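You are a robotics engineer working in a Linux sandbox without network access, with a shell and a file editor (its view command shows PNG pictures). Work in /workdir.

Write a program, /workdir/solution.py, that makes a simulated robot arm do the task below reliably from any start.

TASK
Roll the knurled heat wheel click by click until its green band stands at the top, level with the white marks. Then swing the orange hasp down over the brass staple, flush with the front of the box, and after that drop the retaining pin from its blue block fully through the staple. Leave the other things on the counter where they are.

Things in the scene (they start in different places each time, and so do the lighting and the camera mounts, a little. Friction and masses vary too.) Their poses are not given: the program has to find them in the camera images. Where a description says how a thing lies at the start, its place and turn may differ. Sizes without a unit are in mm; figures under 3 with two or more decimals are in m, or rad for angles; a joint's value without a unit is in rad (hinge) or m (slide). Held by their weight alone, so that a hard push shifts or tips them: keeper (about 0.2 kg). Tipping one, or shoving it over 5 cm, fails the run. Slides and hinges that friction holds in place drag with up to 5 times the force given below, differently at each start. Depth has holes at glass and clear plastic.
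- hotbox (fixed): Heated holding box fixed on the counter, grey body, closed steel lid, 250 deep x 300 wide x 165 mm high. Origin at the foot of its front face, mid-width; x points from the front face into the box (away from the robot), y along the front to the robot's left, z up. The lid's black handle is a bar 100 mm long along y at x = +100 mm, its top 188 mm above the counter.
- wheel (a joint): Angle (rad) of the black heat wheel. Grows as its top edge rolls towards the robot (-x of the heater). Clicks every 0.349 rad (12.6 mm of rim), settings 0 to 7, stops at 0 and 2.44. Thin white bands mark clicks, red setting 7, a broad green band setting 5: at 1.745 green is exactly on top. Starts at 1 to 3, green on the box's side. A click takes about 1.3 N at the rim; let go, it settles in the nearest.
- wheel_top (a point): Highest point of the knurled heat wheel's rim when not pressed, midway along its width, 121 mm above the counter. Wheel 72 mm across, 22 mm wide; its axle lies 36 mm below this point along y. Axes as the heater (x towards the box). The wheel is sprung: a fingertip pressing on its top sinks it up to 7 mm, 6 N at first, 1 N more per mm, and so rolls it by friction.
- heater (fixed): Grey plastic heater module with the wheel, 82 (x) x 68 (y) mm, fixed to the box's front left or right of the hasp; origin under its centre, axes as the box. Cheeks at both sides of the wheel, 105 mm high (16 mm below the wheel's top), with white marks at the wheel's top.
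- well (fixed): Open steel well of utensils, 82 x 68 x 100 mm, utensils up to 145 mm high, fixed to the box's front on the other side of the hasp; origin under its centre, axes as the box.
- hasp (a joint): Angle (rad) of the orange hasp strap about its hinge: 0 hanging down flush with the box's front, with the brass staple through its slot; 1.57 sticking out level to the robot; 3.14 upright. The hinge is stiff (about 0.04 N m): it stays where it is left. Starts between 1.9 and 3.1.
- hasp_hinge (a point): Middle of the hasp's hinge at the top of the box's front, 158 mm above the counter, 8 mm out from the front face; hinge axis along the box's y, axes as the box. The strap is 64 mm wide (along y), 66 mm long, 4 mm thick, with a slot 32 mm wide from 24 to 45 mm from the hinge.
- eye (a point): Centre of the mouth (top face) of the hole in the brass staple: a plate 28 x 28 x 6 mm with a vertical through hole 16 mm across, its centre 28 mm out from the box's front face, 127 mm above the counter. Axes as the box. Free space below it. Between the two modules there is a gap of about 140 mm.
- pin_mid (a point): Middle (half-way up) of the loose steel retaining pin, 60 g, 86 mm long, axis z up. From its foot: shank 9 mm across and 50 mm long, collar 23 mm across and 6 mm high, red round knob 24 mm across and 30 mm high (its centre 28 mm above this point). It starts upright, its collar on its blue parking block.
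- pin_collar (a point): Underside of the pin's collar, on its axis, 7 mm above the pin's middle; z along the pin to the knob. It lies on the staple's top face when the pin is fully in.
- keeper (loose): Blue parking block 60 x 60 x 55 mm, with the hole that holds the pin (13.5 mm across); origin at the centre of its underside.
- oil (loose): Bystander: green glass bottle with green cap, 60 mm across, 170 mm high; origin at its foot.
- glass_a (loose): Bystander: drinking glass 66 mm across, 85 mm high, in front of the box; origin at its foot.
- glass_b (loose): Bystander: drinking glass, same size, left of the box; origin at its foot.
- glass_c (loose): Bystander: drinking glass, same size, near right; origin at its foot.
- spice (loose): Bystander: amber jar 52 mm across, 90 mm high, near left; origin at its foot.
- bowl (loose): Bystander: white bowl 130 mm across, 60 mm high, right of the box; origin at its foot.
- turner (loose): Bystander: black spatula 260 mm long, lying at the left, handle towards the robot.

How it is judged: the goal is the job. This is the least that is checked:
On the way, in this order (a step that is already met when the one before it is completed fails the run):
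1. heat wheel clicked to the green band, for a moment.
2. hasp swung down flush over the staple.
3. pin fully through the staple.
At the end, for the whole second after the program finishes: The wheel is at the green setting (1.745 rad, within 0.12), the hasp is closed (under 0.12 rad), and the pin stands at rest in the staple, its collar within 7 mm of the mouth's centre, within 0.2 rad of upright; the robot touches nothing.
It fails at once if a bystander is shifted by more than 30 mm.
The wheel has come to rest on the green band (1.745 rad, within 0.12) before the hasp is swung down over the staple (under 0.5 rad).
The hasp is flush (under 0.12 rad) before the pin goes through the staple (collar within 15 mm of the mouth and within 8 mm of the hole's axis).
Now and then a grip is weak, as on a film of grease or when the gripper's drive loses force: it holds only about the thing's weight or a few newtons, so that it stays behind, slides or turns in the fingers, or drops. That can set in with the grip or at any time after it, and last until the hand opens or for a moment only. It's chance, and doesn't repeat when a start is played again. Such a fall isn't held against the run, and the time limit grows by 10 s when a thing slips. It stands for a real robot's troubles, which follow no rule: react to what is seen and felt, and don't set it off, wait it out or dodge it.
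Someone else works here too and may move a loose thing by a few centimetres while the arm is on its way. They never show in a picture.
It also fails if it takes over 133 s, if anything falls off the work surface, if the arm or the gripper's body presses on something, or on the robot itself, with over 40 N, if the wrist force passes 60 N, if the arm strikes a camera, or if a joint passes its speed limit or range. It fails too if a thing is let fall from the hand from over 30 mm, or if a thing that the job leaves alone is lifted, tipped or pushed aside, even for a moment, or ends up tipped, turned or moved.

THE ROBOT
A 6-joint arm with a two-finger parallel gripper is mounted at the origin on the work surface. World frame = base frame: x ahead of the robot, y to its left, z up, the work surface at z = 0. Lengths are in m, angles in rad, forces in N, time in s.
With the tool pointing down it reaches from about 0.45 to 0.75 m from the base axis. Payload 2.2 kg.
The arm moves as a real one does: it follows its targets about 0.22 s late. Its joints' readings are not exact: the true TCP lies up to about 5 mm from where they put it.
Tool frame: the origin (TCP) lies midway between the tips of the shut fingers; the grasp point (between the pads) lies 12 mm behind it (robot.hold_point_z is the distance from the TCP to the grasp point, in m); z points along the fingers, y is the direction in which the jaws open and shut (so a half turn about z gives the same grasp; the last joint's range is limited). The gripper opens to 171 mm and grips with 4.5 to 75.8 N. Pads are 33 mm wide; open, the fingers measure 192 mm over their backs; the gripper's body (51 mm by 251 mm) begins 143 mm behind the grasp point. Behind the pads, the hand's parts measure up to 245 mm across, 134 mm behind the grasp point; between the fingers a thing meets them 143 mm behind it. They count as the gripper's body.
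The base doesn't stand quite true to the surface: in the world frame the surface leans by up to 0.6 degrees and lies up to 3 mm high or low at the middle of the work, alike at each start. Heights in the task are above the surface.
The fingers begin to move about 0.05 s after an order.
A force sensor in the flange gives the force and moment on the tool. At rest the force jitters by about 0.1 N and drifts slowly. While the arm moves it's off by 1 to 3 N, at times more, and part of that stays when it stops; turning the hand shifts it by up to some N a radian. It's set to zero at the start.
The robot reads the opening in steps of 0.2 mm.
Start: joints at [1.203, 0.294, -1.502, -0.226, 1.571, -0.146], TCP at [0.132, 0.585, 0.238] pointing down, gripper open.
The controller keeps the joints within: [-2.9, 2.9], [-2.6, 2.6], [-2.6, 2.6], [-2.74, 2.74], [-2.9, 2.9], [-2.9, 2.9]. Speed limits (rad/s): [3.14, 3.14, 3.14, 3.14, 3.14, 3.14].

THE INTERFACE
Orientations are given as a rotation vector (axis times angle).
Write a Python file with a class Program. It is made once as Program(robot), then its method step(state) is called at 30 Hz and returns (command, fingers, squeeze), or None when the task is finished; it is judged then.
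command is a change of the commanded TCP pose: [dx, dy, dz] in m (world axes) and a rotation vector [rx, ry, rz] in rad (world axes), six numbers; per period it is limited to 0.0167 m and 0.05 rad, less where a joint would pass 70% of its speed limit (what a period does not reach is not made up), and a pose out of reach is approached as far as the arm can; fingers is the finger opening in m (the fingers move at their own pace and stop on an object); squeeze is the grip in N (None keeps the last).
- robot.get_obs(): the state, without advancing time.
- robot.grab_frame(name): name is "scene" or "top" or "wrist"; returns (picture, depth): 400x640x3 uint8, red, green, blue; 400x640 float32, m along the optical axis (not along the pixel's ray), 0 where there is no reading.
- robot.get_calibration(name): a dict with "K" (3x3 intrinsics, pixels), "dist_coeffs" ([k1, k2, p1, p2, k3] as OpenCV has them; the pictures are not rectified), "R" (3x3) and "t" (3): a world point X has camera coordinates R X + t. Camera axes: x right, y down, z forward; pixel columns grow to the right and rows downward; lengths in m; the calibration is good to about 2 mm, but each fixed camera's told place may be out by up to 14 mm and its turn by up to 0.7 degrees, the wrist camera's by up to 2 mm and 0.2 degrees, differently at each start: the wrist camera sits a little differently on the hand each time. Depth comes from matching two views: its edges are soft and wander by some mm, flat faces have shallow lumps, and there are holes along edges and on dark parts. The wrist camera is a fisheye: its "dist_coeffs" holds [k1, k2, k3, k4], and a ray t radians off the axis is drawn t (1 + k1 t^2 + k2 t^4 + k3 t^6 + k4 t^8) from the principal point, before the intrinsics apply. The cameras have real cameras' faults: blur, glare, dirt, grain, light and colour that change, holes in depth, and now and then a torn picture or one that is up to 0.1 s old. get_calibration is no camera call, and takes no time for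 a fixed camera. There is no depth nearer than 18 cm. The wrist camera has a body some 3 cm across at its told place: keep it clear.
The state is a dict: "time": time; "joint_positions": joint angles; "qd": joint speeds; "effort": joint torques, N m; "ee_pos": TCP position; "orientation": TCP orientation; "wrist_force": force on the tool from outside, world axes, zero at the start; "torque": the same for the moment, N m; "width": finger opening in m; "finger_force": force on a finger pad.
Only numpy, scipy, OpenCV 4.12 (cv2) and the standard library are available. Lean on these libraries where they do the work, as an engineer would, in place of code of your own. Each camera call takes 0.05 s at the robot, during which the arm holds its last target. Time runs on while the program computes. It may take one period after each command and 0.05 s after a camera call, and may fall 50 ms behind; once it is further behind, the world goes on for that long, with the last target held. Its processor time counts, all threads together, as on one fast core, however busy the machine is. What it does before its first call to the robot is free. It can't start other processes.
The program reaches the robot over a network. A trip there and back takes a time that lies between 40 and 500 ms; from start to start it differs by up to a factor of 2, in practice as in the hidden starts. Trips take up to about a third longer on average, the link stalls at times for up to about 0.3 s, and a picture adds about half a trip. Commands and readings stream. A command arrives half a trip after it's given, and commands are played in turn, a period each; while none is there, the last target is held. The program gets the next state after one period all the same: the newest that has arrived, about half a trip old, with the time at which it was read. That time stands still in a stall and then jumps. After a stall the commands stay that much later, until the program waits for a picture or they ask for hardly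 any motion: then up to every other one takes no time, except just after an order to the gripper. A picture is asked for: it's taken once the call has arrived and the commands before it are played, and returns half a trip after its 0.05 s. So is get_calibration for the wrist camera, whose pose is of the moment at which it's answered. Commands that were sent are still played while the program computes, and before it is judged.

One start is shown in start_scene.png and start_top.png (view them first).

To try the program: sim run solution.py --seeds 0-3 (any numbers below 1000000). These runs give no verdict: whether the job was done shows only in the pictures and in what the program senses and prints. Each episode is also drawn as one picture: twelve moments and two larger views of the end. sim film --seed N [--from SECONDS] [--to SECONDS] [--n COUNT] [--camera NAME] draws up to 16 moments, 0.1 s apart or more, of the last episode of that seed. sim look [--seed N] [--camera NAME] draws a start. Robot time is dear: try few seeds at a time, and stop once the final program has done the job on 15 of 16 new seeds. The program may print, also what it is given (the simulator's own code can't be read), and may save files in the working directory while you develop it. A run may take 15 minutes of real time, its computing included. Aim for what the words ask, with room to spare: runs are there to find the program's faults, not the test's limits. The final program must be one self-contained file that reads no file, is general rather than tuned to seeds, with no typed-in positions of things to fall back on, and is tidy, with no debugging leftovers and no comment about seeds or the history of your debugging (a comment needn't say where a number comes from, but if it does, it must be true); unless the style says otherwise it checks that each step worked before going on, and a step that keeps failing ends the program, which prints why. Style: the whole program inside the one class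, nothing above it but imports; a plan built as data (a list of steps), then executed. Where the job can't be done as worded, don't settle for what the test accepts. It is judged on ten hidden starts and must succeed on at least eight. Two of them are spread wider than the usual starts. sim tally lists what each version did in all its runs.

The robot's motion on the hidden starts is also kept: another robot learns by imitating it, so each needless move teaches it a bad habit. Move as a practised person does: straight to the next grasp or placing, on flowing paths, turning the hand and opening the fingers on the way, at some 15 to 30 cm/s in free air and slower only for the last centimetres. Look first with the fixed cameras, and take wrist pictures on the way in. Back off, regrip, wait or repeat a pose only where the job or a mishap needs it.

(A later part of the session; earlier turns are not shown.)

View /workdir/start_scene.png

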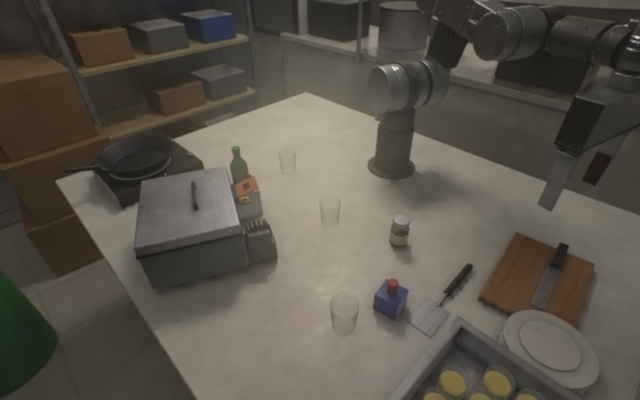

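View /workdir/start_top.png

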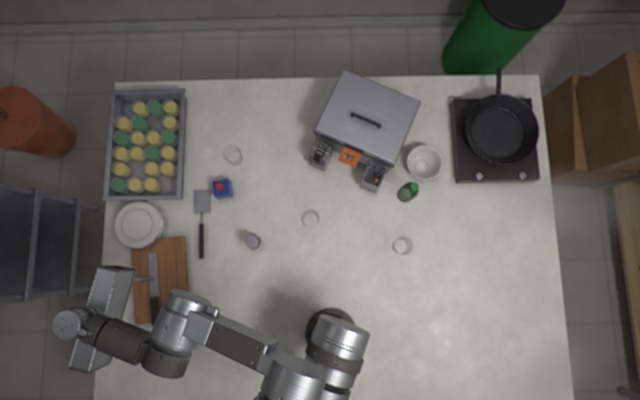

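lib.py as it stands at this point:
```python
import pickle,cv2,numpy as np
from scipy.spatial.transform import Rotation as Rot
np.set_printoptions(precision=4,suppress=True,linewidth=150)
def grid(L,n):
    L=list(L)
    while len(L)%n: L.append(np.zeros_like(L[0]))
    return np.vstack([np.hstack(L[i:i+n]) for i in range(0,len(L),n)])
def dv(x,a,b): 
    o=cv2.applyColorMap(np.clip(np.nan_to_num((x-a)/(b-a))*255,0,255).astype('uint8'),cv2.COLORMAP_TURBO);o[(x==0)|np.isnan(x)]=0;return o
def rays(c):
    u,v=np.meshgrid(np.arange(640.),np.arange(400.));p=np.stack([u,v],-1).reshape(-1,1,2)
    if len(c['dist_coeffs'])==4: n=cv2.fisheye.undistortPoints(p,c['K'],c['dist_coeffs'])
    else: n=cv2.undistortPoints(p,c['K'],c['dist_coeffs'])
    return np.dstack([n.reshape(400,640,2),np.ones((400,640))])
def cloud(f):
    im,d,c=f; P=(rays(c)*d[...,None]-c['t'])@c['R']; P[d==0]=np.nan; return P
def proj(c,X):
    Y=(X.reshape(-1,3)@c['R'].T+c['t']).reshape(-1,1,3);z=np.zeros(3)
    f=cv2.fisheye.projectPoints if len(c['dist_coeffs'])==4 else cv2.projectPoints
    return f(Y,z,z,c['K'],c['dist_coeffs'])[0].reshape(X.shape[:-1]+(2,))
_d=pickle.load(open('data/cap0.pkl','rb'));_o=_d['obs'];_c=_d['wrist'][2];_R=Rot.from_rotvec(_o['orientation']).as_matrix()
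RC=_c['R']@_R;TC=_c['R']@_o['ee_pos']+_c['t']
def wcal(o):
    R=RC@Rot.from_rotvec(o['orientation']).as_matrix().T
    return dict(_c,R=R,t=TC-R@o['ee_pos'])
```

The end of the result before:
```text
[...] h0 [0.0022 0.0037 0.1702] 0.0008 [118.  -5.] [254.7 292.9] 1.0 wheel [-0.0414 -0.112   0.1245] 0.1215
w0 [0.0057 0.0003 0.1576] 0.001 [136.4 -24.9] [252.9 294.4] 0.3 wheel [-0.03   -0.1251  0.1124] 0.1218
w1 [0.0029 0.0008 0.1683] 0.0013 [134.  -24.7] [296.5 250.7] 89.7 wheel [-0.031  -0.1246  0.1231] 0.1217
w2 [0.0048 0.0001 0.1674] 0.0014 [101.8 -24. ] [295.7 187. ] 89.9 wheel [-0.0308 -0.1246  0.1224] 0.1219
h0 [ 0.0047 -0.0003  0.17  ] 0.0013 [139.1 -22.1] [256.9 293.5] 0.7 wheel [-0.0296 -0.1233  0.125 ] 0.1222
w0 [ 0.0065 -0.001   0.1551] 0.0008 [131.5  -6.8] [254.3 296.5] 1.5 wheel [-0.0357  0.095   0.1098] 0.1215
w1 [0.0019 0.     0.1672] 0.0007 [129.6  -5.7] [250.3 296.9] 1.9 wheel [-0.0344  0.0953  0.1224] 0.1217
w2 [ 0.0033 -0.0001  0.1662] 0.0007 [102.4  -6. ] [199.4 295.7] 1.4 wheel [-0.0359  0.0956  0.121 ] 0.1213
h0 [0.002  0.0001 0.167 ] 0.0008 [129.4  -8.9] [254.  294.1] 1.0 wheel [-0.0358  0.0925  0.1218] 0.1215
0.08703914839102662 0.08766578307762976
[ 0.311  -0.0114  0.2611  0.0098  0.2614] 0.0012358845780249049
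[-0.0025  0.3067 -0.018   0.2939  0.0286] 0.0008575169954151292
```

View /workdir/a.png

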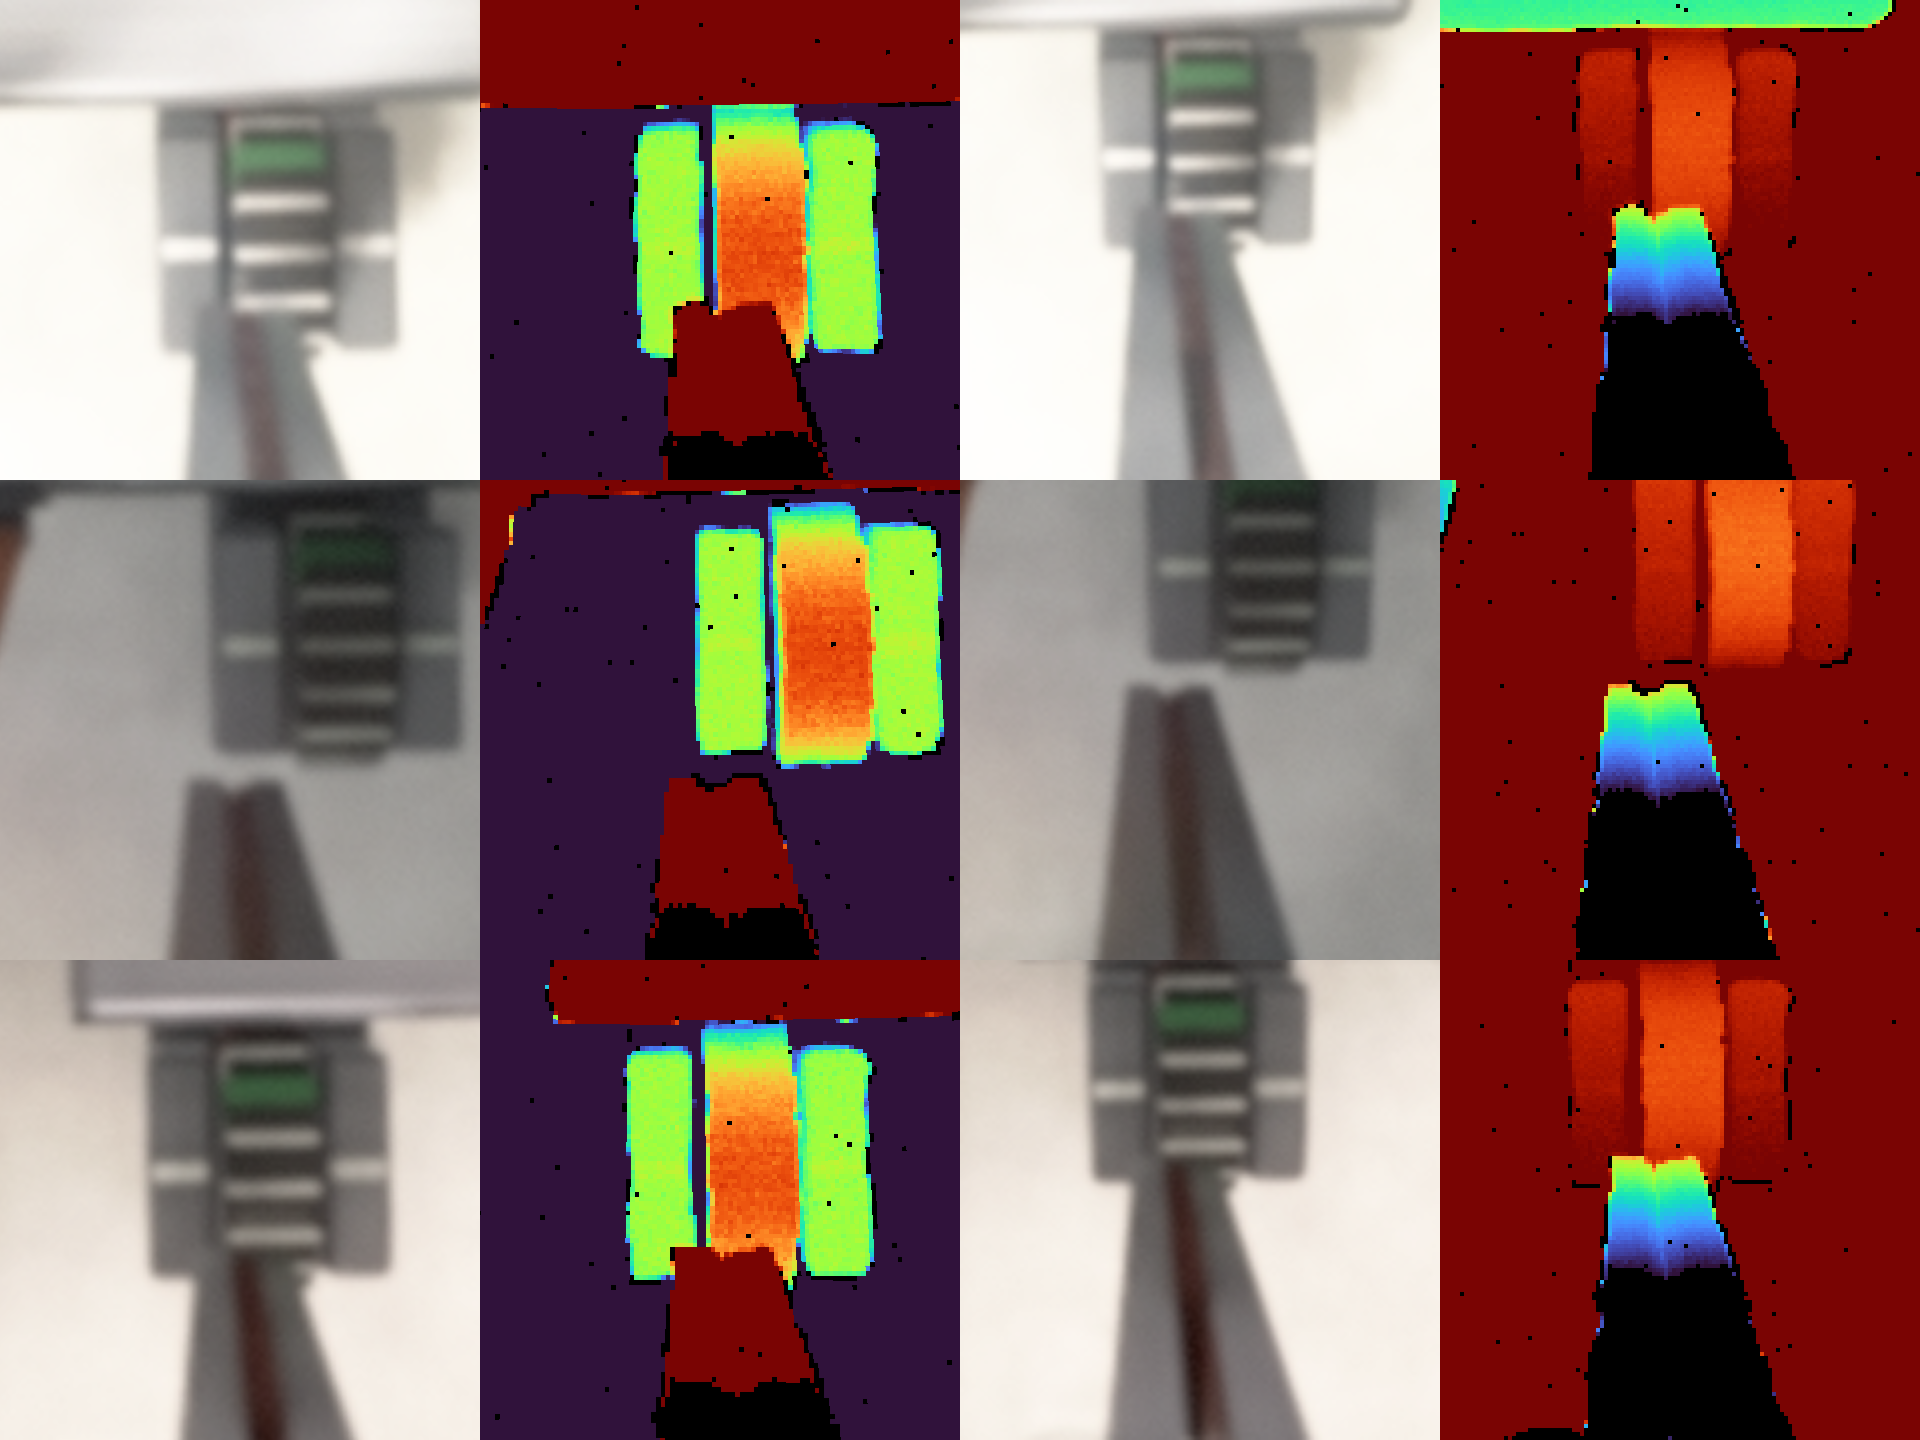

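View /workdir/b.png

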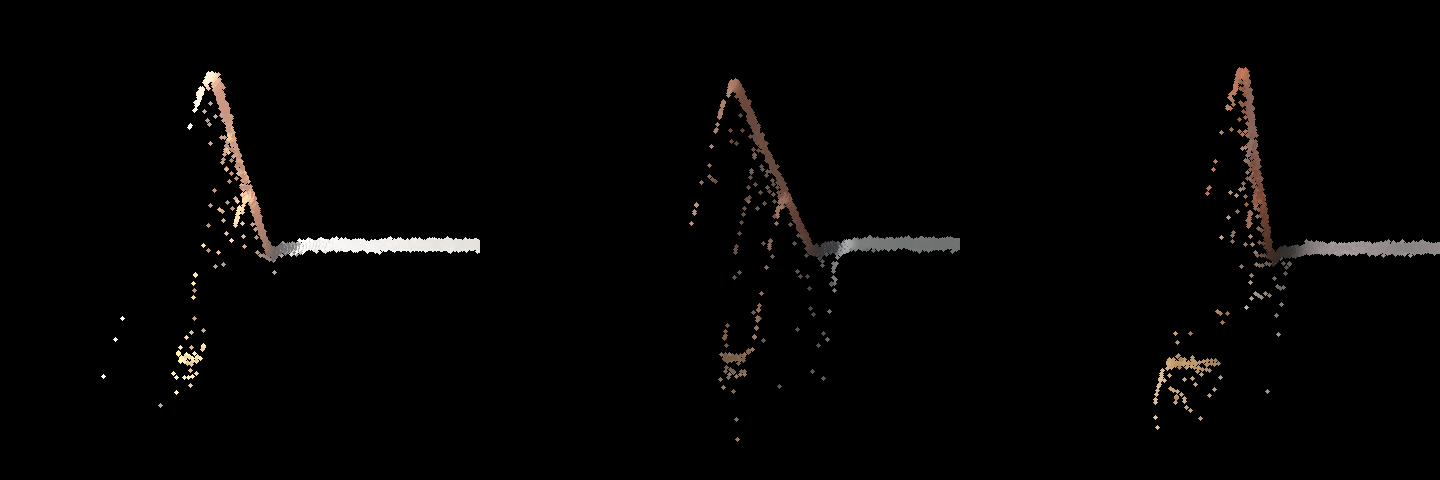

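```bash
cd /workdir; cat > v.py <<'E'
from lib import *
from scipy.optimize import least_squares
from scipy import signal
E=[pickle.load(open(f'data/ex{i}.pkl','rb')) for i in range(3)]
Q=np.array([s['joint_positions'] for e in E for s,p in e[0]]);X=np.array([s['ee_pos'] for e in E for s,p in e[0]]);O=Rot.from_rotvec([s['orientation'] for e in E for s,p in e[0]])
r=X[:,0]*np.cos(Q[:,0])+X[:,1]*np.sin(Q[:,0])
a2=Q[:,1];a3=a2-Q[:,2];a4=a3+Q[:,3]
def f(w):
    return np.r_[w[0]+w[2]*np.sin(a2)+w[3]*np.sin(a3)+w[6]*np.cos(a3)+w[4]*np.sin(a4)+w[5]*np.cos(a4)-r, w[1]+w[2]*np.cos(a2)+w[3]*np.cos(a3)-w[6]*np.sin(a3)+w[4]*np.cos(a4)-w[5]*np.sin(a4)-X[:,2]]
s=least_squares(f,[0,.3,.3,.3,.1,.3,0]);print(s.x,s.fun.std(),a4.min(),a4.max())
for sg in [(a,b) for a in(1,-1) for b in (1,-1)]:
  for ax in 'XZ':
    M=Rot.from_euler('ZYZ',np.c_[Q[:,0],a4,sg[0]*Q[:,4]])*Rot.from_euler(ax,sg[1]*Q[:,5]); D=(M.inv()*O); print(sg,ax,(D*D[0].inv()).magnitude().max(),D[0].as_matrix().round(2).ravel())
for e in E:
    log=e[0];P=np.array([p[:3] for s,p in log]);T=np.array([s['time'] for s,p in log]);X=np.array([s['ee_pos'] for s,p in log])
    n=np.argmax(T>e[1][0][3]['time']-.01)
    tt=np.arange(0,7,.002)
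    def sim(w):
        U=np.array([np.interp(tt,w[0]+np.arange(n)/30,P[:n,k]-P[0,k]) for k in range(2)]).T
        return np.array([np.interp(T[30:n+4],tt,signal.lsim(([1],[w[1],w[2],1]),U[:,k],tt)[1])+P[0,k]+[.0009,.0022][k]-X[30:n+4,k] for k in range(2)]).ravel()
    s=least_squares(sim,[.9,.005,.12]);print(s.x,s.fun.std(),T[1])
    print([(round(T[i]-e[1][0][3]['time'],2),round((X[i,2]-P[i,2]-.006)*1e3,1)) for i in range(n-3,n+8)])
    print([(nm,round(o['time'],2),o['qd']) for nm,_,_,o in e[1]])
    for nm,im,d,ob in e[1][:3]:
        T=(cloud((im,d,wcal(ob)))-ob['ee_pos'])@Rot.from_rotvec(ob['orientation']).as_matrix()
        m=(abs(T[...,0])<.025)&(abs(T[...,1])<.025)&(T[...,2]<.01)
        k=m&(T[...,2]<-.008)&(T[...,0]>.008)
        print(nm,m.sum(),np.median(T[k],0),np.percentile(T[k][:,1],[3,97]),np.percentile(T[m&(T[...,0]>.013)][:,2],[90,98]))
E
python3 v.py
```

```text
[-0.      0.3192  0.3147  0.2872  0.2224  0.3176 -0.    ] 1.7676686353578686e-08 1.562512587404599 1.5842234313267407
(1, 1) X 0.5769357755619666 [ 0.15 -0.99 -0.   -0.14 -0.02 -0.99  0.98  0.14 -0.15]
(1, 1) Z 0.576935775561967 [ 0.14 -0.98  0.15  0.02 -0.14 -0.99  0.99  0.15  0.  ]
(1, -1) X 0.5769357755619663 [ 0.15 -0.99 -0.    0.14  0.02 -0.99  0.98  0.14  0.15]
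(1, -1) Z 0.5769357755619668 [ 0.14 -0.98 -0.15 -0.02  0.14 -0.99  0.99  0.15  0.  ]
(-1, 1) X 0.5769703647490823 [-0.15  0.99 -0.   -0.14 -0.02  0.99  0.98  0.14  0.15]
(-1, 1) Z 0.57697554619221 [-0.14  0.98 -0.15 -0.02  0.14  0.99  0.99  0.15 -0.  ]
(-1, -1) X 0.5769127404440577 [-0.15  0.99 -0.    0.14  0.02  0.99  0.98  0.14 -0.15]
(-1, -1) Z 0.5770772009426076 [-0.14  0.98  0.15  0.02 -0.14  0.99  0.99  0.15 -0.  ]
[1.062  0.     0.1699] 0.002599447883306557 0.5833
[(np.float64(-0.76), np.float64(81.1)), (np.float64(-0.72), np.float64(80.9)), (np.float64(-0.67), np.float64(79.8)), (np.float64(0.03), np.float64(3.5)), (np.float64(0.07), np.float64(3.0)), (np.float64(0.09), np.float64(2.6)), (np.float64(0.12), np.float64(2.1)), (np.float64(0.16), np.float64(1.7)), (np.float64(0.19), np.float64(1.4)), (np.float64(1.27), np.float64(-0.0)), (np.float64(1.3), np.float64(0.2))]
[('w0', 5.23, array([-0.001 ,  0.0372, -0.0448, -0.0973, -0.0014,  0.0003])), ('w1', 6.1, array([-0.    , -0.0004, -0.0007, -0.001 ,  0.0003,  0.0001])), ('w2', 8.07, array([ 0.0007,  0.003 , -0.0085, -0.0094, -0.0005,  0.0002])), ('h0', 10.43, array([ 0.0059,  0.0091,  0.0085, -0.0008,  0.    ,  0.0071])), ('k0', 13.68, array([-0.0006,  0.0197, -0.0223, -0.0372,  0.0034, -0.0007])), ('k1', 15.38, array([-0.0002,  0.0058, -0.0056, -0.0103,  0.0004,  0.0001]))]
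w0 709 [ 0.0146  0.0019 -0.0463] [-0.0085  0.012 ] [-0.0148 -0.0048]
w1 706 [ 0.0146  0.0019 -0.0466] [-0.0085  0.0122] [-0.0151 -0.0055]
w2 702 [ 0.0147  0.0018 -0.0465] [-0.0078  0.0118] [-0.0147 -0.0049]
[0.9013 0.     0.122 ] 0.0018128780637806767 0.4583
[(np.float64(-0.61), np.float64(74.3)), (np.float64(-0.59), np.float64(72.8)), (np.float64(-0.56), np.float64(69.2)), (np.float64(0.03), np.float64(2.6)), (np.float64(0.07), np.float64(2.5)), (np.float64(0.1), np.float64(2.3)), (np.float64(0.12), np.float64(2.0)), (np.float64(0.16), np.float64(1.7)), (np.float64(0.19), np.float64(1.4)), (np.float64(1.08), np.float64(0.0)), (np.float64(1.11), np.float64(0.2))]
[('w0', 5.12, array([ 0.0005,  0.0114, -0.0394, -0.1004,  0.    ,  0.0006])), ('w1', 5.86, array([ 0.0001,  0.0004, -0.    ,  0.0004,  0.0006,  0.0002])), ('w2', 7.65, array([-0.0003,  0.0017, -0.0121, -0.0112, -0.0005, -0.0007])), ('h0', 9.84, array([ 0.0095,  0.0092,  0.0121,  0.0048, -0.0016,  0.009 ])), ('k0', 12.63, array([ 0.0009,  0.0124, -0.0178, -0.0211, -0.    , -0.0009])), ('k1', 14.17, array([-0.0003,  0.0057, -0.005 , -0.0067, -0.0002,  0.0003]))]
w0 711 [ 0.0148  0.     -0.0463] [-0.0103  0.0105] [-0.0144 -0.0046]
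w1 708 [ 0.0149  0.     -0.0458] [-0.0101  0.0104] [-0.0158 -0.0061]
w2 718 [ 0.0149 -0.     -0.0453] [-0.0106  0.0103] [-0.0147 -0.0058]
[0.9139 0.     0.1346] 0.1139898434621271 1.1333
[(np.float64(-0.88), np.float64(80.7)), (np.float64(-0.85), np.float64(80.9)), (np.float64(-0.82), np.float64(80.8)), (np.float64(0.03), np.float64(2.4)), (np.float64(0.07), np.float64(2.2)), (np.float64(0.08), np.float64(2.1)), (np.float64(0.08), np.float64(2.1)), (np.float64(0.11), np.float64(1.9)), (np.float64(0.14), np.float64(1.6)), (np.float64(1.34), np.float64(-0.0)), (np.float64(1.38), np.float64(0.2))]
[('w0', 5.47, array([-0.0006,  0.0051, -0.0382, -0.0835, -0.0007, -0.0005])), ('w1', 6.33, array([ 0.0002,  0.0007, -0.0001, -0.0008,  0.0003, -0.0001])), ('w2', 8.36, array([-0.0005,  0.0018, -0.0097, -0.0091, -0.    , -0.0007])), ('h0', 10.7, array([-0.0069,  0.0097,  0.0114,  0.0031, -0.0011, -0.0071])), ('k0', 13.26, array([-0.0001,  0.0231, -0.0222, -0.0362, -0.0007, -0.0001])), ('k1', 14.97, array([ 0.    ,  0.0045, -0.0039, -0.0064, -0.0003,  0.0004]))]
w0 736 [ 0.0159  0.0012 -0.0457] [-0.0094  0.0116] [-0.0111 -0.0003]
w1 725 [ 0.0159  0.0012 -0.0454] [-0.0092  0.0115] [-0.0115 -0.001 ]
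w2 751 [ 0.0158  0.0013 -0.0457] [-0.0093  0.0118] [-0.0103 -0.0004]
scipy/signal/_ltisys.py:1970: RuntimeWarning: overflow encountered in matmul
  xout[i] = xout[i-1] @ Ad + U[i-1] @ Bd0 + U[i] @ Bd1
scipy/signal/_ltisys.py:1972: RuntimeWarning: overflow encountered in matmul
  yout = squeeze(xout @ C.T) + squeeze(U @ D.T)
scipy/signal/_ltisys.py:1972: RuntimeWarning: invalid value encountered in matmul
  yout = squeeze(xout @ C.T) + squeeze(U @ D.T)
scipy/optimize/_lsq/trf.py:527: RuntimeWarning: overflow encountered in dot
  cost_new = 0.5 * np.dot(f_new, f_new)
scipy/linalg/_matfuncs.py:389: RuntimeWarning: overflow encountered in matmul
  eAw = eAw @ eAw
scipy/signal/_ltisys.py:1968: RuntimeWarning: invalid value encountered in subtract
  Bd0 = expMT[n_states:n_states + n_inputs, :n_states] - Bd1
scipy/signal/_ltisys.py:1970: RuntimeWarning: invalid value encountered in matmul
  xout[i] = xout[i-1] @ Ad + U[i-1] @ Bd0 + U[i] @ Bd1
scipy/linalg/_matfuncs.py:389: RuntimeWarning: invalid value encountered in matmul
  eAw = eAw @ eAw
```

```bash
cd /workdir; cat > solution.py <<'E'
import cv2
import numpy as np
from scipy import ndimage, optimize, stats
from scipy.spatial.transform import Rotation


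class Program:
    """Sets the heat wheel to green, closes the hasp and pins it.

    A pose is [x, y, z, yaw, tilt, opening]: yaw is the heading of the hand's camera side, and a
    positive tilt leans the fingertips towards that side. Box coordinates have their origin at
    the foot of the box's front face. Whatever takes time is a generator of commands.
    """

    class Failed(Exception):
        """A step did not work; the message says why."""

    RATE = 30
    TRIES = 4
    FAST, MEDIUM, SLOW, TURN = 0.27, 0.15, 0.05, 1.0
    SQUEEZE = 20.0
    TRAVEL_Z = 0.26
    PAD_HALF = 0.0165

    LID_Z, LID_DEPTH, LID_WIDTH, LID_BEVEL = 0.165, 0.25, 0.30, 0.0025
    WHEEL_X, WHEEL_Y, WHEEL_Z, WHEEL_R, CLICK = -0.045, 0.104, 0.121, 0.036, 0.349
    HINGE = np.array([-0.008, 0.0, 0.158])
    EYE = np.array([-0.028, 0.0, 0.127])
    KNOB_TOP, KNOB_WIDTH, PIN_LENGTH, SHANK = 0.091, 0.024, 0.086, 0.05
    GRIP_DEPTH, GRIP_AHEAD = 0.029, 0.007

    def __init__(self, robot):
        self.robot = robot
        self.state = robot.get_obs()
        self.hand = Rotation.from_rotvec(self.state["orientation"])
        self.pose = np.r_[self.state["ee_pos"], self.hand.as_euler("ZYX")[0], 0, self.state["width"]]
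        self.calibrate()
        self.press = 0.004
        # Each step: its name, its action, and the step to go back to if it fails.
        self.plan = [
            ("survey the counter", self.survey, "survey the counter"),
            ("go to the wheel", self.go_to_wheel, "go to the wheel"),
            ("roll the wheel", self.roll_wheel, "roll the wheel"),
            ("close the hasp", self.close_hasp, "close the hasp"),
            ("grasp the pin", self.grasp_pin, "grasp the pin"),
            ("carry the pin", self.carry_pin, "grasp the pin"),
            ("insert the pin", self.insert_pin, "insert the pin"),
            ("let go of the pin", self.release_pin, "grasp the pin"),
        ]
        self.commands = self.execute()

    def step(self, state):
        self.state = state
        return next(self.commands, None)

    def execute(self):
        names = [name for name, _, _ in self.plan]
        failures = dict.fromkeys(names, 0)
        index = 0
        while index < len(self.plan):
            name, action, fallback = self.plan[index]
            try:
                yield from action()
                index += 1
            except self.Failed as reason:
                failures[name] += 1
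                print(f"{self.state['time']:.1f} s, {name}: {reason}")
                if failures[name] >= self.TRIES:
                    print(f"Giving up: '{name}' keeps failing.")
                    return
                index = names.index(fallback)
        print("Done: wheel on green, hasp flush, pin seated.")

    def require(self, condition, reason):
        if not condition:
            raise self.Failed(reason)

    # ------------------------------------------------------------------ steps

    def survey(self):
        """Finds the box, the heater's side and the pin with the top camera."""
        yield from self.hold(1)
        picture, points = self.look_from_top()
        self.find_box(points)
        local = self.to_box(points)
        fill = [np.mean(local[self.inside(local, (-0.06, -0.025), (y - 0.022, y + 0.022)), 2] > 0.085)
                for y in (self.WHEEL_Y, -self.WHEEL_Y)]
        self.require(abs(fill[0] - fill[1]) > 0.15, "cannot tell the heater from the well")
        self.wheel = np.array([self.WHEEL_X, np.sign(fill[0] - fill[1]) * self.WHEEL_Y, self.WHEEL_Z])
        self.knob = self.find_parked_knob(picture, points)
        self.obstacles = points[self.inside(points, (0.2, 1.0), (-0.55, 0.55), (0.04, 0.19))]

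    def go_to_wheel(self):
        """Swings over to the wheel, shutting the fingers, and measures the box from close by."""
        view = self.at_box(self.wheel + [-0.015, 0, 0.055])
        above = self.at_box([view_x := self.wheel[0] - 0.025, self.wheel[1], self.TRAVEL_Z])
        yield from self.move(*self.swing(self.pose, above), *self.ease(above, view))
        yield from self.settle()
        self.centre_camera_on_fingers()
        picture, points = self.wrist_view()
        self.refine_box(points)
        self.read_wheel(picture, points)
        self.hasp = self.find_hasp(points)

    def roll_wheel(self):
        """Strokes the wheel's top with the shut fingertips, at most two clicks to a stroke."""
        remaining = 2 if self.clicks is None else self.clicks
        while remaining:
            clicks = int(np.clip(remaining, -2, 2))
            yield from self.stroke(clicks)
            remaining -= clicks
        blind = self.clicks is None
        view = self.at_box(self.wheel + [-0.015, 0, 0.05])
        yield from self.move(*self.ease(self.pose, view))
        yield from self.settle()
        picture, points = self.wrist_view()
        self.refine_box(points)
        self.read_wheel(picture, points)
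        self.require(self.clicks is not None, "the green band is not in sight")
        if blind and self.clicks:
            yield from self.roll_wheel()
        self.require(self.clicks == 0, f"green is {self.clicks} clicks from the top")

    def stroke(self, clicks):
        half = np.array([clicks * self.CLICK * self.WHEEL_R / 2, 0, 0])
        up, down = np.array([0, 0, 0.008]), np.array([0, 0, -self.press])
        rest = self.state["wrist_force"][2]
        felt = []

        def too_hard():
            felt.append(self.state["wrist_force"][2] - rest)
            return felt[-1] > 25

        yield from self.move((self.at_box(self.wheel + half + up), self.MEDIUM),
                             (self.at_box(self.wheel + half + down), self.SLOW))
        stopped = yield from self.move((self.at_box(self.wheel - half + down), self.SLOW), until=too_hard)
        yield from self.move((self.pose + np.r_[up - down, 0, 0, 0], self.MEDIUM), until=too_hard if not stopped else None)
        self.note("stroke", np.round(felt[::3], 1))

    def close_hasp(self):
        """Follows the strap round its hinge, the fingers straddling the staple."""
        start = min(self.hasp + 0.35, np.pi + 0.3)
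        arc = [self.hasp_pose(angle) for angle in np.linspace(start, 0.2, 24)]
        entry = arc[0].copy()
        side = self.to_box(self.pose[:3])[1]
        rise = self.at_box([-0.02, side, max(self.to_box(entry[:3])[2], 0.2) + 0.01], opening=0.02)
        beside = entry + np.r_[self.axes[:, 1] * side * 0.75, 0, 0, 0]
        beside[2] = max(beside[2], rise[2])
        path = self.curve(self.pose, rise, beside)
        yield from self.move(*[(p, self.MEDIUM) for p in path + [entry]], *[(p, 0.11) for p in arc],
                             (self.hasp_pose(-0.02), 0.03))
        yield from self.hold(6)
        back = self.pose - np.r_[self.axes[:, 0] * 0.06, 0, 0, 0]
        view = self.at_box([-0.10, 0, 0.17], tilt=self.pose[4], opening=0.07)
        yield from self.move(*self.ease(*self.curve(self.pose, back, view)))
        yield from self.settle()
        picture, points = self.wrist_view()
        self.hasp = self.find_hasp(points)
        self.require(self.hasp < 0.3, f"the hasp stands at {self.hasp:.2f} rad")

    def hasp_pose(self, angle):
        """The pose in which the fingertips touch the strap's outer face at this hinge angle."""
        tilt = np.interp(angle, [0.3, 1.5], [0.14, 0])
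        along = np.array([-np.sin(angle), 0, -np.cos(angle)])
        normal = np.array([-np.cos(angle), 0, np.sin(angle)])
        reach = 0.002 + self.PAD_HALF * abs(normal @ [np.cos(tilt), 0, np.sin(tilt)])
        radius = np.interp(angle, [0.3, 1.3], [0.055, 0.046])
        return self.at_box(self.HINGE + radius * along + reach * normal, tilt, 0.04)

    def grasp_pin(self):
        yaw = np.clip(self.yaw, *(np.arctan2(self.knob[1], self.knob[0]) + np.array([-1.0, 1.0])))
        ahead = self.GRIP_AHEAD * np.array([np.cos(yaw), np.sin(yaw), 0])
        view = np.r_[self.knob - 2 * ahead + [0, 0, 0.04], yaw, 0, 0.07]
        yield from self.move(*self.ease(*self.hop(self.pose, view, 0.025)))
        yield from self.settle()
        picture, points = self.wrist_view()
        self.knob = self.find_knob_top(picture, points)
        grip = np.r_[self.knob - ahead - [0, 0, self.GRIP_DEPTH], yaw, 0, 0.05]
        over = np.r_[grip[:2], self.knob[2] + 0.015, yaw, 0, 0.06]
        yield from self.move((over, self.MEDIUM), (grip, 0.07))
        yield from self.hold(3)
        yield from self.grip(0.0)
        self.require(self.holding(), "the fingers missed the knob")

    def carry_pin(self):
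        lifted = self.pose + [0, 0, 0.11, 0, 0, 0]
        view = self.at_box(self.EYE + [-0.035, 0, self.PIN_LENGTH - self.GRIP_DEPTH + 0.02])
        path = self.hop(lifted, view, self.PIN_LENGTH - self.GRIP_DEPTH + 0.03)
        yield from self.move((self.pose + [0, 0, 0.015, 0, 0, 0], 0.08), (lifted, 0.2), *self.ease(*path),
                             until=lambda: not self.holding())
        self.require(self.holding(), "the pin slipped out of the fingers")

    def insert_pin(self):
        yield from self.settle()
        picture, points = self.wrist_view()
        eye = self.find_eye(points)
        top = self.find_knob_top(picture, points)
        tip = top - [0, 0, self.PIN_LENGTH]
        shift = np.r_[eye - tip, 0, 0, 0]
        z = np.array([0, 0, 1, 0, 0, 0])
        mouth = self.pose + shift
        yield from self.move((mouth + 0.012 * z, 0.08))
        yield from self.settle()
        self.wrist_view()
        yield from self.move((mouth - 0.008 * z, 0.03), (mouth - (self.SHANK - 0.002) * z, 0.06))
        yield from self.hold(6)

    def release_pin(self):
        yield from self.grip(0.05)
        up = self.pose + [0, 0, 0.04, 0, 0, 0]
        view = self.at_box(self.EYE + [-0.05, 0, 0.085], opening=0.06)
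        yield from self.move(*self.ease(*self.curve(self.pose, up, view)))
        yield from self.settle()
        picture, points = self.wrist_view()
        self.note("end", self.to_box(self.find_knob_top(picture, points)))

    # ----------------------------------------------------------------- motion

    def at_box(self, point, tilt=0.0, opening=0.0):
        return np.r_[self.origin + self.axes @ point, self.yaw, tilt, opening]

    def to_box(self, points):
        return (points - self.origin) @ self.axes

    def swing(self, start, end):
        """Legs of a wide move that goes round the robot's base."""
        polar = np.linspace(*[np.r_[np.hypot(*p[:2]), np.arctan2(p[1], p[0]), p[2:]] for p in (start, end)], 20)
        return [(np.r_[r * np.cos(a), r * np.sin(a), rest], self.FAST) for r, a, *rest in polar[1:]]

    @staticmethod
    def curve(*controls):
        """Poses along the Bezier curve with these control poses."""
        order = len(controls) - 1
        weights = stats.binom.pmf(np.arange(order + 1), order, np.linspace(0, 1, 25)[:, None])
        return list(weights @ np.array(controls))

    def hop(self, start, end, clearance):
        """Poses along the lowest arch from start to end that clears what stands on the counter."""
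        for rise in np.arange(0, 0.2, 0.02):
            middle = [start + (end - start) * share for share in (0.15, 0.85)]
            for pose in middle:
                pose[2] = max(start[2], end[2]) + rise
            path = np.array(self.curve(start, *middle, end))
            away = np.minimum(*[np.linalg.norm(path[:, :2] - p[:2], axis=1) for p in (start, end)]) > 0.04
            gap = path[away, None, :3] - self.obstacles
            if not np.any((np.hypot(gap[..., 0], gap[..., 1]) < 0.05) & (gap[..., 2] < clearance)):
                break
        return list(path)

    def ease(self, *poses):
        """Legs along these poses, fast at first and slower over the last centimetres."""
        poses = np.array(poses if len(poses) > 2 else np.linspace(*poses, 12))
        steps = np.linalg.norm(np.diff(poses[:, :3], axis=0), axis=1)
        to_go = np.cumsum(steps[::-1])[::-1] - steps / 2
        return list(zip(poses[1:], np.minimum(self.FAST, 0.05 + 4 * to_go)))

    def move(self, *legs, until=None):
        """Streams a smoothed path through (pose, speed) legs; True if `until` cut it short."""
        poses = np.array([self.pose] + [pose for pose, _ in legs])
        change = np.diff(poses, axis=0)
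        seconds = np.maximum(np.linalg.norm(change[:, :3], axis=1) / [speed for _, speed in legs],
                             np.linalg.norm(change[:, 3:5], axis=1) / self.TURN)
        times = np.r_[0, np.cumsum(seconds + 1e-6)]
        window = np.hanning(13 if times[-1] > 0.8 else 9)[1:-1]
        pad = len(window) // 2
        ticks = np.arange(1 - pad, np.ceil(times[-1] * self.RATE) + pad + 1) / self.RATE
        path = np.column_stack([np.interp(ticks, times, column) for column in poses.T])
        for pose in ndimage.convolve1d(path, window / window.sum(), axis=0, mode="nearest"):
            if until and until():
                return True
            yield self.command(pose)
        return False

    def command(self, pose):
        hand = Rotation.from_euler("ZYX", [pose[3], -pose[4], np.pi])
        change = np.r_[pose[:3] - self.pose[:3], (hand * self.hand.inv()).as_rotvec()]
        self.pose, self.hand = np.array(pose), hand
        return change, max(pose[5], 0.0), self.SQUEEZE

    def hold(self, periods):
        for _ in range(periods):
            yield self.command(self.pose)

    def settle(self):
        """Lets the arm catch up with its target, so that a picture's pose is known."""
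        yield from self.hold(7)

    def grip(self, opening):
        """Orders the fingers to an opening and waits until they have arrived or stopped."""
        before, start = self.state["width"], self.state["time"]
        self.pose[5] = opening
        last = self.state
        while self.state["time"] < start + 2.5:
            yield self.command(self.pose)
            width = self.state["width"]
            if opening > before and width > before + 0.004:
                return
            if opening < before and (width < 0.004 or self.state["finger_force"] > 0.5 * self.SQUEEZE):
                return

    def holding(self):
        return abs(self.state["width"] - self.KNOB_WIDTH) < 0.005

    # ---------------------------------------------------------------- cameras

    def calibrate(self):
        """Works out each pixel's ray, and where the wrist camera sits on the hand."""
        pixels = np.mgrid[:400, :640][::-1].reshape(2, -1).T.astype(np.float32)[:, None]
        self.top, self.wrist = (self.robot.get_calibration(name) for name in ("top", "wrist"))
        for camera, undistort in ((self.top, cv2.undistortPoints), (self.wrist, cv2.fisheye.undistortPoints)):
            flat = undistort(pixels, camera["K"], camera["dist_coeffs"]).reshape(400, 640, 2)
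            camera["rays"] = np.dstack([flat, np.ones((400, 640))])
        state = self.robot.get_obs()
        self.wrist["t"] = self.wrist["t"] + self.wrist["R"] @ state["ee_pos"]
        self.wrist["R"] = self.wrist["R"] @ Rotation.from_rotvec(state["orientation"]).as_matrix()

    def grab(self, name, camera):
        """A picture, and each pixel's point in the camera's parent frame (NaN without depth)."""
        picture, depth = self.robot.grab_frame(name)
        self.state = self.robot.get_obs()
        depth = np.where(depth > 0, depth, np.nan)
        return picture.astype(np.float32), (camera["rays"] * depth[..., None] - camera["t"]) @ camera["R"]

    def look_from_top(self):
        """The top camera's picture and points, with heights taken from the counter."""
        picture, points = self.grab("top", self.top)
        counter = points[self.inside(points, (0.25, 0.85), (-0.45, 0.45), (-0.04, 0.04))]
        self.require(len(counter) > 5000, "the counter is not in sight")
        plane = self.fit_plane(counter[::10], (0.015, 0.008, 0.005))
        points[..., 2] -= points[..., :2] @ plane[:2] + plane[2]
        return picture, points

    def wrist_view(self):
        """The wrist camera's picture and world points; also takes up any drift of the target."""
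        picture, self.in_hand = self.grab("wrist", self.wrist)
        self.view_position = self.state["ee_pos"]
        self.view_axes = Rotation.from_rotvec(self.state["orientation"]).as_matrix()
        if np.linalg.norm(self.view_position - self.pose[:3]) > 0.002:
            self.pose[:3] = self.view_position
        return picture, self.in_hand @ self.view_axes.T + self.view_position

    def centre_camera_on_fingers(self):
        pass

    def sample(self, picture, points):
        """The last wrist picture's colours at these world points."""
        hand = (points.reshape(-1, 1, 3) - self.view_position) @ self.view_axes
        pixels, _ = cv2.fisheye.projectPoints(hand, cv2.Rodrigues(self.wrist["R"])[0], self.wrist["t"],
                                              self.wrist["K"], self.wrist["dist_coeffs"])
        return cv2.remap(picture, pixels.reshape(*points.shape[:2], 2).astype(np.float32), None, cv2.INTER_LINEAR)

    # ------------------------------------------------------------- perception

    @staticmethod
    def inside(points, *ranges):
        return np.all([(points[..., i] > low) & (points[..., i] < high) for i, (low, high) in enumerate(ranges)], axis=0)

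    @staticmethod
    def fit_plane(points, tolerances):
        """Coefficients of z = a x + b y + c, outliers dropped at each tolerance in turn."""
        design = np.c_[points[:, :2], np.ones(len(points))]
        plane = np.array([0, 0, np.median(points[:, 2])])
        for tolerance in tolerances:
            keep = np.abs(design @ plane - points[:, 2]) < tolerance
            plane = np.linalg.lstsq(design[keep], points[keep, 2], rcond=None)[0]
        return plane

    @staticmethod
    def largest_blob(mask):
        labels, count = ndimage.label(mask)
        return labels == 1 + np.argmax(np.bincount(labels.ravel(), minlength=2)[1:]) if count else mask

    @staticmethod
    def is_red(picture):
        red, green, blue = np.moveaxis(picture, -1, 0)
        return (red > 1.45 * green) & (red > 1.3 * blue) & (red > 35) & (green - blue < 0.22 * (red - blue))

    def place_box(self, origin, yaw):
        self.origin, self.yaw = origin, yaw
        self.axes = Rotation.from_euler("z", yaw).as_matrix()

    def find_box(self, points):
        """The box's pose from its lid's outline; opening the mask takes off a level hasp."""
        lid = self.inside(points, (0.3, 1.2), (-0.55, 0.55), (self.LID_Z - 0.012, self.LID_Z + 0.012))
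        solid = ndimage.binary_fill_holes(cv2.morphologyEx(np.uint8(lid), cv2.MORPH_CLOSE, np.ones((3, 3))))
        disc = cv2.getStructuringElement(cv2.MORPH_ELLIPSE, (37, 37))
        lid &= self.largest_blob(cv2.morphologyEx(np.uint8(solid), cv2.MORPH_OPEN, disc) > 0)
        self.require(lid.sum() > 2000, "the box is not in sight")
        centre, size, angle = cv2.minAreaRect(np.float32(points[lid][:, :2]))
        self.require(np.allclose(sorted(size), [self.LID_DEPTH, self.LID_WIDTH], atol=0.025),
                     "the lid's outline has the wrong size")
        yaw = np.radians((angle + 90 * (size[0] > size[1]) + 90) % 180 - 90)
        front = np.array(centre) - self.LID_DEPTH / 2 * np.array([np.cos(yaw), np.sin(yaw)])
        self.place_box(np.r_[front, 0], yaw)

    def refine_box(self, points):
        """Corrects the box's pose from the lid's front and side edges in a wrist view."""
        local = self.to_box(points)
        near = local[self.inside(local, (-0.05, 0.17), (-0.2, 0.2), (0.145, 0.185))]
        middle = near[self.inside(near, (0.035, 0.17), (-0.11, 0.11))]
        self.require(len(middle) > 3000, "the lid is not in sight")
        plane = self.fit_plane(middle[::5], (0.006, 0.003))
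        lid = near[np.abs(near[:, :2] @ plane[:2] + plane[2] - near[:, 2]) < 0.003]
        bins = np.arange(0.035, 0.12, 0.01)
        left, right = (np.nanmedian(stats.binned_statistic(lid[:, 0], lid[:, 1], end, bins).statistic)
                       for end in ("max", "min"))
        centre = (left + right) / 2
        bins = np.arange(-0.13, 0.131, 0.01)
        front = stats.binned_statistic(lid[:, 1] - centre, lid[:, 0], "min", bins).statistic
        across = bins[:-1] + 0.005
        keep = (np.abs(across) > 0.055) & np.isfinite(front)
        self.require(keep.sum() > 9 and abs(left - right - self.LID_WIDTH) < 0.02, "the lid's edges are unclear")
        slope, edge = stats.siegelslopes(front[keep], across[keep])
        shift = np.array([edge - self.LID_BEVEL, centre + 0.075 * slope, 0])
        shift[2] = shift[:2] @ plane[:2] + plane[2] - self.LID_Z
        self.note("box", shift, slope, left - right)
        self.place_box(self.origin + self.axes @ shift, self.yaw - np.arctan(slope))

    def read_wheel(self, picture, points):
        """Measures the wheel's top, and how many clicks the green band lies behind it (None if hidden)."""
        local = self.to_box(points[~self.own_fingers()])
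        x, y, z = self.wheel
        rim = local[self.inside(local, (x - 0.03, x + 0.03), (y - 0.025, y + 0.025), (z - 0.011, z + 0.006))]
        self.require(len(rim) > 100, "the wheel is not in sight")
        y = np.mean(np.percentile(rim[:, 1], [5, 95]))
        rim = rim[np.abs(rim[:, 1] - y) < 0.007][:, ::2]
        fit = optimize.least_squares(lambda axle: np.linalg.norm(rim - axle, axis=1) - self.WHEEL_R,
                                     [x, z - self.WHEEL_R], loss="soft_l1", f_scale=0.001)
        self.require(np.median(np.abs(fit.fun)) < 0.0015, "the wheel's rim is unclear")
        self.wheel = np.array([fit.x[0], y, fit.x[1] + self.WHEEL_R])

        angle, across = np.meshgrid(np.arange(-2.5, 4.5, 0.05) * self.CLICK, np.linspace(-0.006, 0.006, 7))
        rim = self.wheel + np.dstack([self.WHEEL_R * np.sin(angle), across, self.WHEEL_R * (np.cos(angle) - 1)])
        colour = self.sample(picture, self.origin + rim @ self.axes.T).mean(axis=0)
        green = np.log((colour[:, 1] + 8) / (colour[:, ::2].mean(axis=1) + 8))
        green = ndimage.uniform_filter1d(green - np.median(green), 9)
        band = self.largest_blob(green > max(0.6 * green.max(), 0.1))
        self.clicks = round(angle[0, band].mean() / self.CLICK) if band.sum() > 3 else None
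        self.note("wheel", self.wheel, green.max(), angle[0, band].mean() / self.CLICK, band.sum())

    def own_fingers(self):
        return self.inside(self.in_hand, (-0.03, 0.03), (-0.1, 0.1), (-0.2, 0.012))

    def find_hasp(self, points):
        """The hinge angle, from the strap's two rails beside its slot."""
        local = self.to_box(points[~self.own_fingers()]) - self.HINGE
        local = local[self.inside(local, (-0.07, 0.008), (-0.03, 0.03))]
        radius = np.hypot(local[:, 0], local[:, 2])
        keep = (np.abs(local[:, 1]) > 0.019) & (radius > 0.035) & (radius < 0.063)
        self.require(keep.sum() > 8, "the hasp is not in sight")
        angle = (np.arctan2(-local[keep, 0], -local[keep, 2]) + 1) % (2 * np.pi) - 1
        self.note("hasp", keep.sum(), np.percentile(angle - 0.002 / radius[keep], [10, 50, 90]))
        return np.median(angle - 0.002 / radius[keep])

    def find_parked_knob(self, picture, points):
        """Where the top camera sees the red knob on its blue block."""
        red, green, blue = np.moveaxis(picture, -1, 0)
        area = self.inside(points, (0.1, 0.9), (-0.65, 0.65), (0.02, 0.11))
        block = self.largest_blob(area & (blue > 1.3 * red) & (blue > 1.2 * green))
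        self.require(block.sum() > 40, "the blue block is not in sight")
        centre = np.median(points[block], axis=0)
        knob = area & (red > 1.3 * green) & (np.linalg.norm(points[..., :2] - centre[:2], axis=-1) < 0.04)
        return np.r_[(np.median(points[knob], axis=0) if knob.sum() > 5 else centre)[:2], self.KNOB_TOP]

    def find_knob_top(self, picture, points):
        """The centre of the knob's top face in a wrist view."""
        near = self.inside(self.in_hand, (-0.09, 0.12), (-0.1, 0.1), (-0.045, 0.2))
        knob = points[self.largest_blob(self.is_red(picture) & near)]
        self.require(len(knob) > 60, "the knob is not in sight")
        top = np.percentile(knob[:, 2], 80)
        face = knob[np.abs(knob[:, 2] - top) < 0.003]
        centre = np.r_[np.percentile(face[:, :2], [5, 95], axis=0).mean(axis=0), np.median(face[:, 2])]
        self.note("knob", len(knob), len(face), centre, (centre - self.view_position) @ self.view_axes)
        return centre

    def find_eye(self, points):
        """The mouth of the staple's hole in a wrist view."""
        local = self.to_box(points) - self.EYE
        plate = local[self.inside(local, (-0.025, 0.01), (-0.022, 0.022), (-0.005, 0.006))]
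        self.require(len(plate) > 60, "the staple is not in sight")
        height = np.median(plate[:, 2])
        plate = plate[np.abs(plate[:, 2] - height) < 0.0025]
        offset = np.array([np.percentile(plate[:, 0], 2) + 0.0135, np.percentile(plate[:, 1], [4, 96]).mean(), height])
        self.note("eye", len(plate), offset)
        return self.origin + self.axes @ (self.EYE + offset)

    def note(self, *items):
        pass
E
cat > devtail.py <<'E'

import pickle, os
_Base = Program
class _Rob:
    def __init__(s, r): s.r=r; s.fr=[]; s.cal={}
    def get_obs(s): return s.r.get_obs()
    def get_calibration(s,n):
        c=s.r.get_calibration(n); s.cal[n]=dict(c); return c
    def grab_frame(s,n):
        f=s.r.grab_frame(n); p=s.p
        s.fr.append(dict(name=n,im=f[0],d=f[1],obs=s.r.get_obs(),pose=p.pose.copy(),vars={k:np.copy(getattr(p,k)) for k in ('origin','yaw','wheel','knob') if hasattr(p,k)}))
        return f
class Program(_Base):
    def __init__(s, robot):
        np.set_printoptions(precision=4,suppress=True,linewidth=200)
        s.rob=_Rob(robot); s.rob.p=s; s.log=[]
        super().__init__(s.rob)
    def note(s,*a): print('%.1f'%s.state['time'],*[np.round(x,4) if not isinstance(x,str) else x for x in a])
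    def step(s,st):
        c=None
        try: c=super().step(st)
        finally:
            s.log.append((st,s.pose.copy()))
            if c is None:
                tag='%d_%05d'%(len(os.listdir('runs')),int(abs(s.rob.cal['top']['t'][0])*1e6)%100000)
                print('saved',tag)
                pickle.dump(dict(log=s.log,fr=s.rob.fr,cal=s.rob.cal,origin=getattr(s,'origin',0),yaw=getattr(s,'yaw',0)),open('runs/%s.pkl'%tag,'wb'))
        return c
E
mkdir -p runs
cat >> lib.py <<'E'
import solution
class Fake:
    def __init__(s): s.obs=_o; s.top=_d['top'][2]
    def get_obs(s): return s.obs
    def get_calibration(s,n): return dict(s.top if n=='top' else _c)
    def grab_frame(s,n): return s.f
class P(solution.Program):
    def note(s,*a): print('  ',*[np.round(x,4) if not isinstance(x,str) else x for x in a])
def mk(top=None):
    r=Fake()
    if top: r.top=top
    return r,P(r)
E
cat > v.py <<'E'
from lib import *
import time
for i in range(6):
    d=pickle.load(open(f'data/cap{i}.pkl','rb'));r,p=mk(d['top'][2]);r.f=d['top'][:2];t=time.time();list(p.survey());print(p.origin,p.yaw,p.wheel,p.knob,len(p.obstacles),time.time()-t)
for i in range(3):
    e=pickle.load(open(f'data/ex{i}.pkl','rb'));r,p=mk();p.place_box(*e[2][:2]);p.wheel=np.array([-.045,.104*e[2][2],.121])
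    for nm,im,d,ob in e[1][1:]:
        r.f=im,d;r.obs=ob;print(nm);t=time.time();pic,pts=p.wrist_view()
        try:
          if nm[0]!='k': p.refine_box(pts);p.read_wheel(pic,pts);p.find_hasp(pts)
          else: p.find_knob_top(pic,pts)
        except p.Failed as x: print(x)
        print(round(time.time()-t,3))
E
OMP_NUM_THREADS=1 python3 v.py
```

```text
[ 0.6946 -0.0296  0.    ] -0.021724070802048866 [-0.045  0.104  0.121] [ 0.3651 -0.4285  0.091 ] 9867 1.1328866481781006
[0.6829 0.0516 0.    ] -0.1065755789252815 [-0.045 -0.104  0.121] [0.5371 0.3272 0.091 ] 9776 0.631211519241333
[0.5403 0.0034 0.    ] -0.4001680501339059 [-0.045 -0.104  0.121] [ 0.3286 -0.341   0.091 ] 10352 0.6625704765319824
[0.5509 0.0261 0.    ] -0.48181624151896396 [-0.045 -0.104  0.121] [ 0.4664 -0.4103  0.091 ] 9891 0.6156535148620605
[0.5688 0.0899 0.    ] -0.36758201050985984 [-0.045  0.104  0.121] [0.5075 0.3887 0.091 ] 10323 0.8022825717926025
[ 0.6566 -0.0147  0.    ] 0.25645257592335413 [-0.045  0.104  0.121] [ 0.51   -0.1911  0.091 ] 9784 0.6598718166351318
w1
   box [-0.0031 -0.0102  0.0032] -0.0169 0.2928
   wheel [-0.0423 -0.1035  0.1211] 0.2438 2.125 16
   hasp 160 [2.8312 2.8442 2.8525]
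0.082
w2
   box [-0.0013  0.0006 -0.0009] 0.0024 0.2927
   wheel [-0.0412 -0.1041  0.121 ] 0.252 2.15 15
   hasp 452 [2.8538 2.8651 2.8775]
0.061
h0
   box [0.0039 0.0024 0.0029] -0.004 0.2909
   wheel [-0.0431 -0.104   0.1209] 0.2985 2.15 17
   hasp 234 [2.8256 2.8392 2.8507]
0.061
k0
   knob 260 241 [ 0.3201 -0.3458  0.0886] [-0.0013  0.013   0.0697]
0.019
k1
   knob 383 348 [ 0.3203 -0.3451  0.0904] [-0.001   0.0132  0.0212]
0.017
w1
   box [ 0.0175 -0.0265  0.0037] -0.0136 0.2929
   wheel [-0.0417 -0.1038  0.1212] 0.2192 2.2 15
   hasp 401 [2.7253 2.7383 2.7515]
0.14
w2
   box [-0.0003  0.0005 -0.0009] -0.0017 0.2929
   wheel [-0.0414 -0.1038  0.1212] 0.2412 2.175 14
   hasp 548 [2.7155 2.7379 2.7506]
0.077
h0
   box [0.0029 0.0021 0.0026] -0.0025 0.2912
   wheel [-0.043  -0.1041  0.1213] 0.2446 2.2 17
   hasp 275 [2.6862 2.7198 2.735 ]
0.071
k0
   knob 303 261 [0.5506 0.3031 0.0958] [-0.0011  0.0278  0.0621]
0.019
k1
   knob 439 337 [0.5493 0.3034 0.0969] [-0.0016  0.0264  0.0148]
0.021
w1
   box [ 0.0095 -0.0072  0.0021] -0.0199 0.2928
   wheel [-0.0422  0.1039  0.1212] 0.3461 1.9 17
   hasp 206 [2.9781 3.0223 3.0323]
0.777
w2
   box [-0.0003  0.0001 -0.0009] 0.0007 0.2937
   wheel [-0.0414  0.1036  0.1208] 0.3568 1.875 16
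   hasp 194 [2.9239 3.0244 3.0351]
0.074
h0
   box [ 0.0001 -0.0042  0.0008] -0.0005 0.2925
   wheel [-0.0424  0.105   0.1212] 0.3014 1.875 18
   hasp 162 [3.0021 3.0188 3.029 ]
0.07
k0
   knob 281 253 [ 0.521  -0.2005  0.0867] [0.0124 0.0067 0.0721]
0.017
k1
   knob 383 367 [ 0.5206 -0.1999  0.0892] [0.0125 0.0069 0.0224]
0.018
```

```bash
cd /workdir; sed -i 's/WHEEL_R, CLICK = -0.045/WHEEL_R, CLICK = -0.041/' solution.py; cat > go.sh <<'E'
cat solution.py devtail.py > dev.py; sim run dev.py --seeds $1
E
sh go.sh 1
```

```text
seed 1: ran (28.81 s, 0.46 s of it while the program computed)
  peaks (forces smoothed over 0.04 s; joint_speed as a share of its limit): {'wrist_N': 8.05, 'joint_speed': 0.29}
  printed:
    5.7 box [ 0.0172 -0.0231  0.0029] 0.0028 0.2928
    5.7 wheel [-0.0418 -0.104   0.1212] 0.2256 2.2 15
    5.7 hasp 444 [2.7216 2.7391 2.7519]
    7.8 stroke [ 0.3 -1.9  0.2 -0.5  4.2  5.3  6.6  6.7  6.   6.5  6.8]
    9.1 box [ 0.0002 -0.0006  0.0017] 0.0063 0.293
    9.1 wheel [-0.0418 -0.1043  0.1213] 0.3111 0.025 14
    14.1 hasp 63 [0.0333 0.0433 0.05  ]
    16.6 knob 372 322 [0.5487 0.3043 0.0973] [0.0269 0.0215 0.0335]
    22.0 eye 161 [ 0.0036  0.0002 -0.0015]
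    22.0 knob 623 524 [0.6432 0.0264 0.238 ] [ 0.0083  0.0006 -0.0295]
    27.4 knob 324 302 [0.6729 0.0241 0.1679] [ 0.0522 -0.      0.0478]
    27.4 end [-0.0254  0.0003  0.1634]
    Done: wheel on green, hasp flush, pin seated.
    saved 0_73744
seed 1 drawn, picture: /workdir/pics/film_11_1.png
1 run
```

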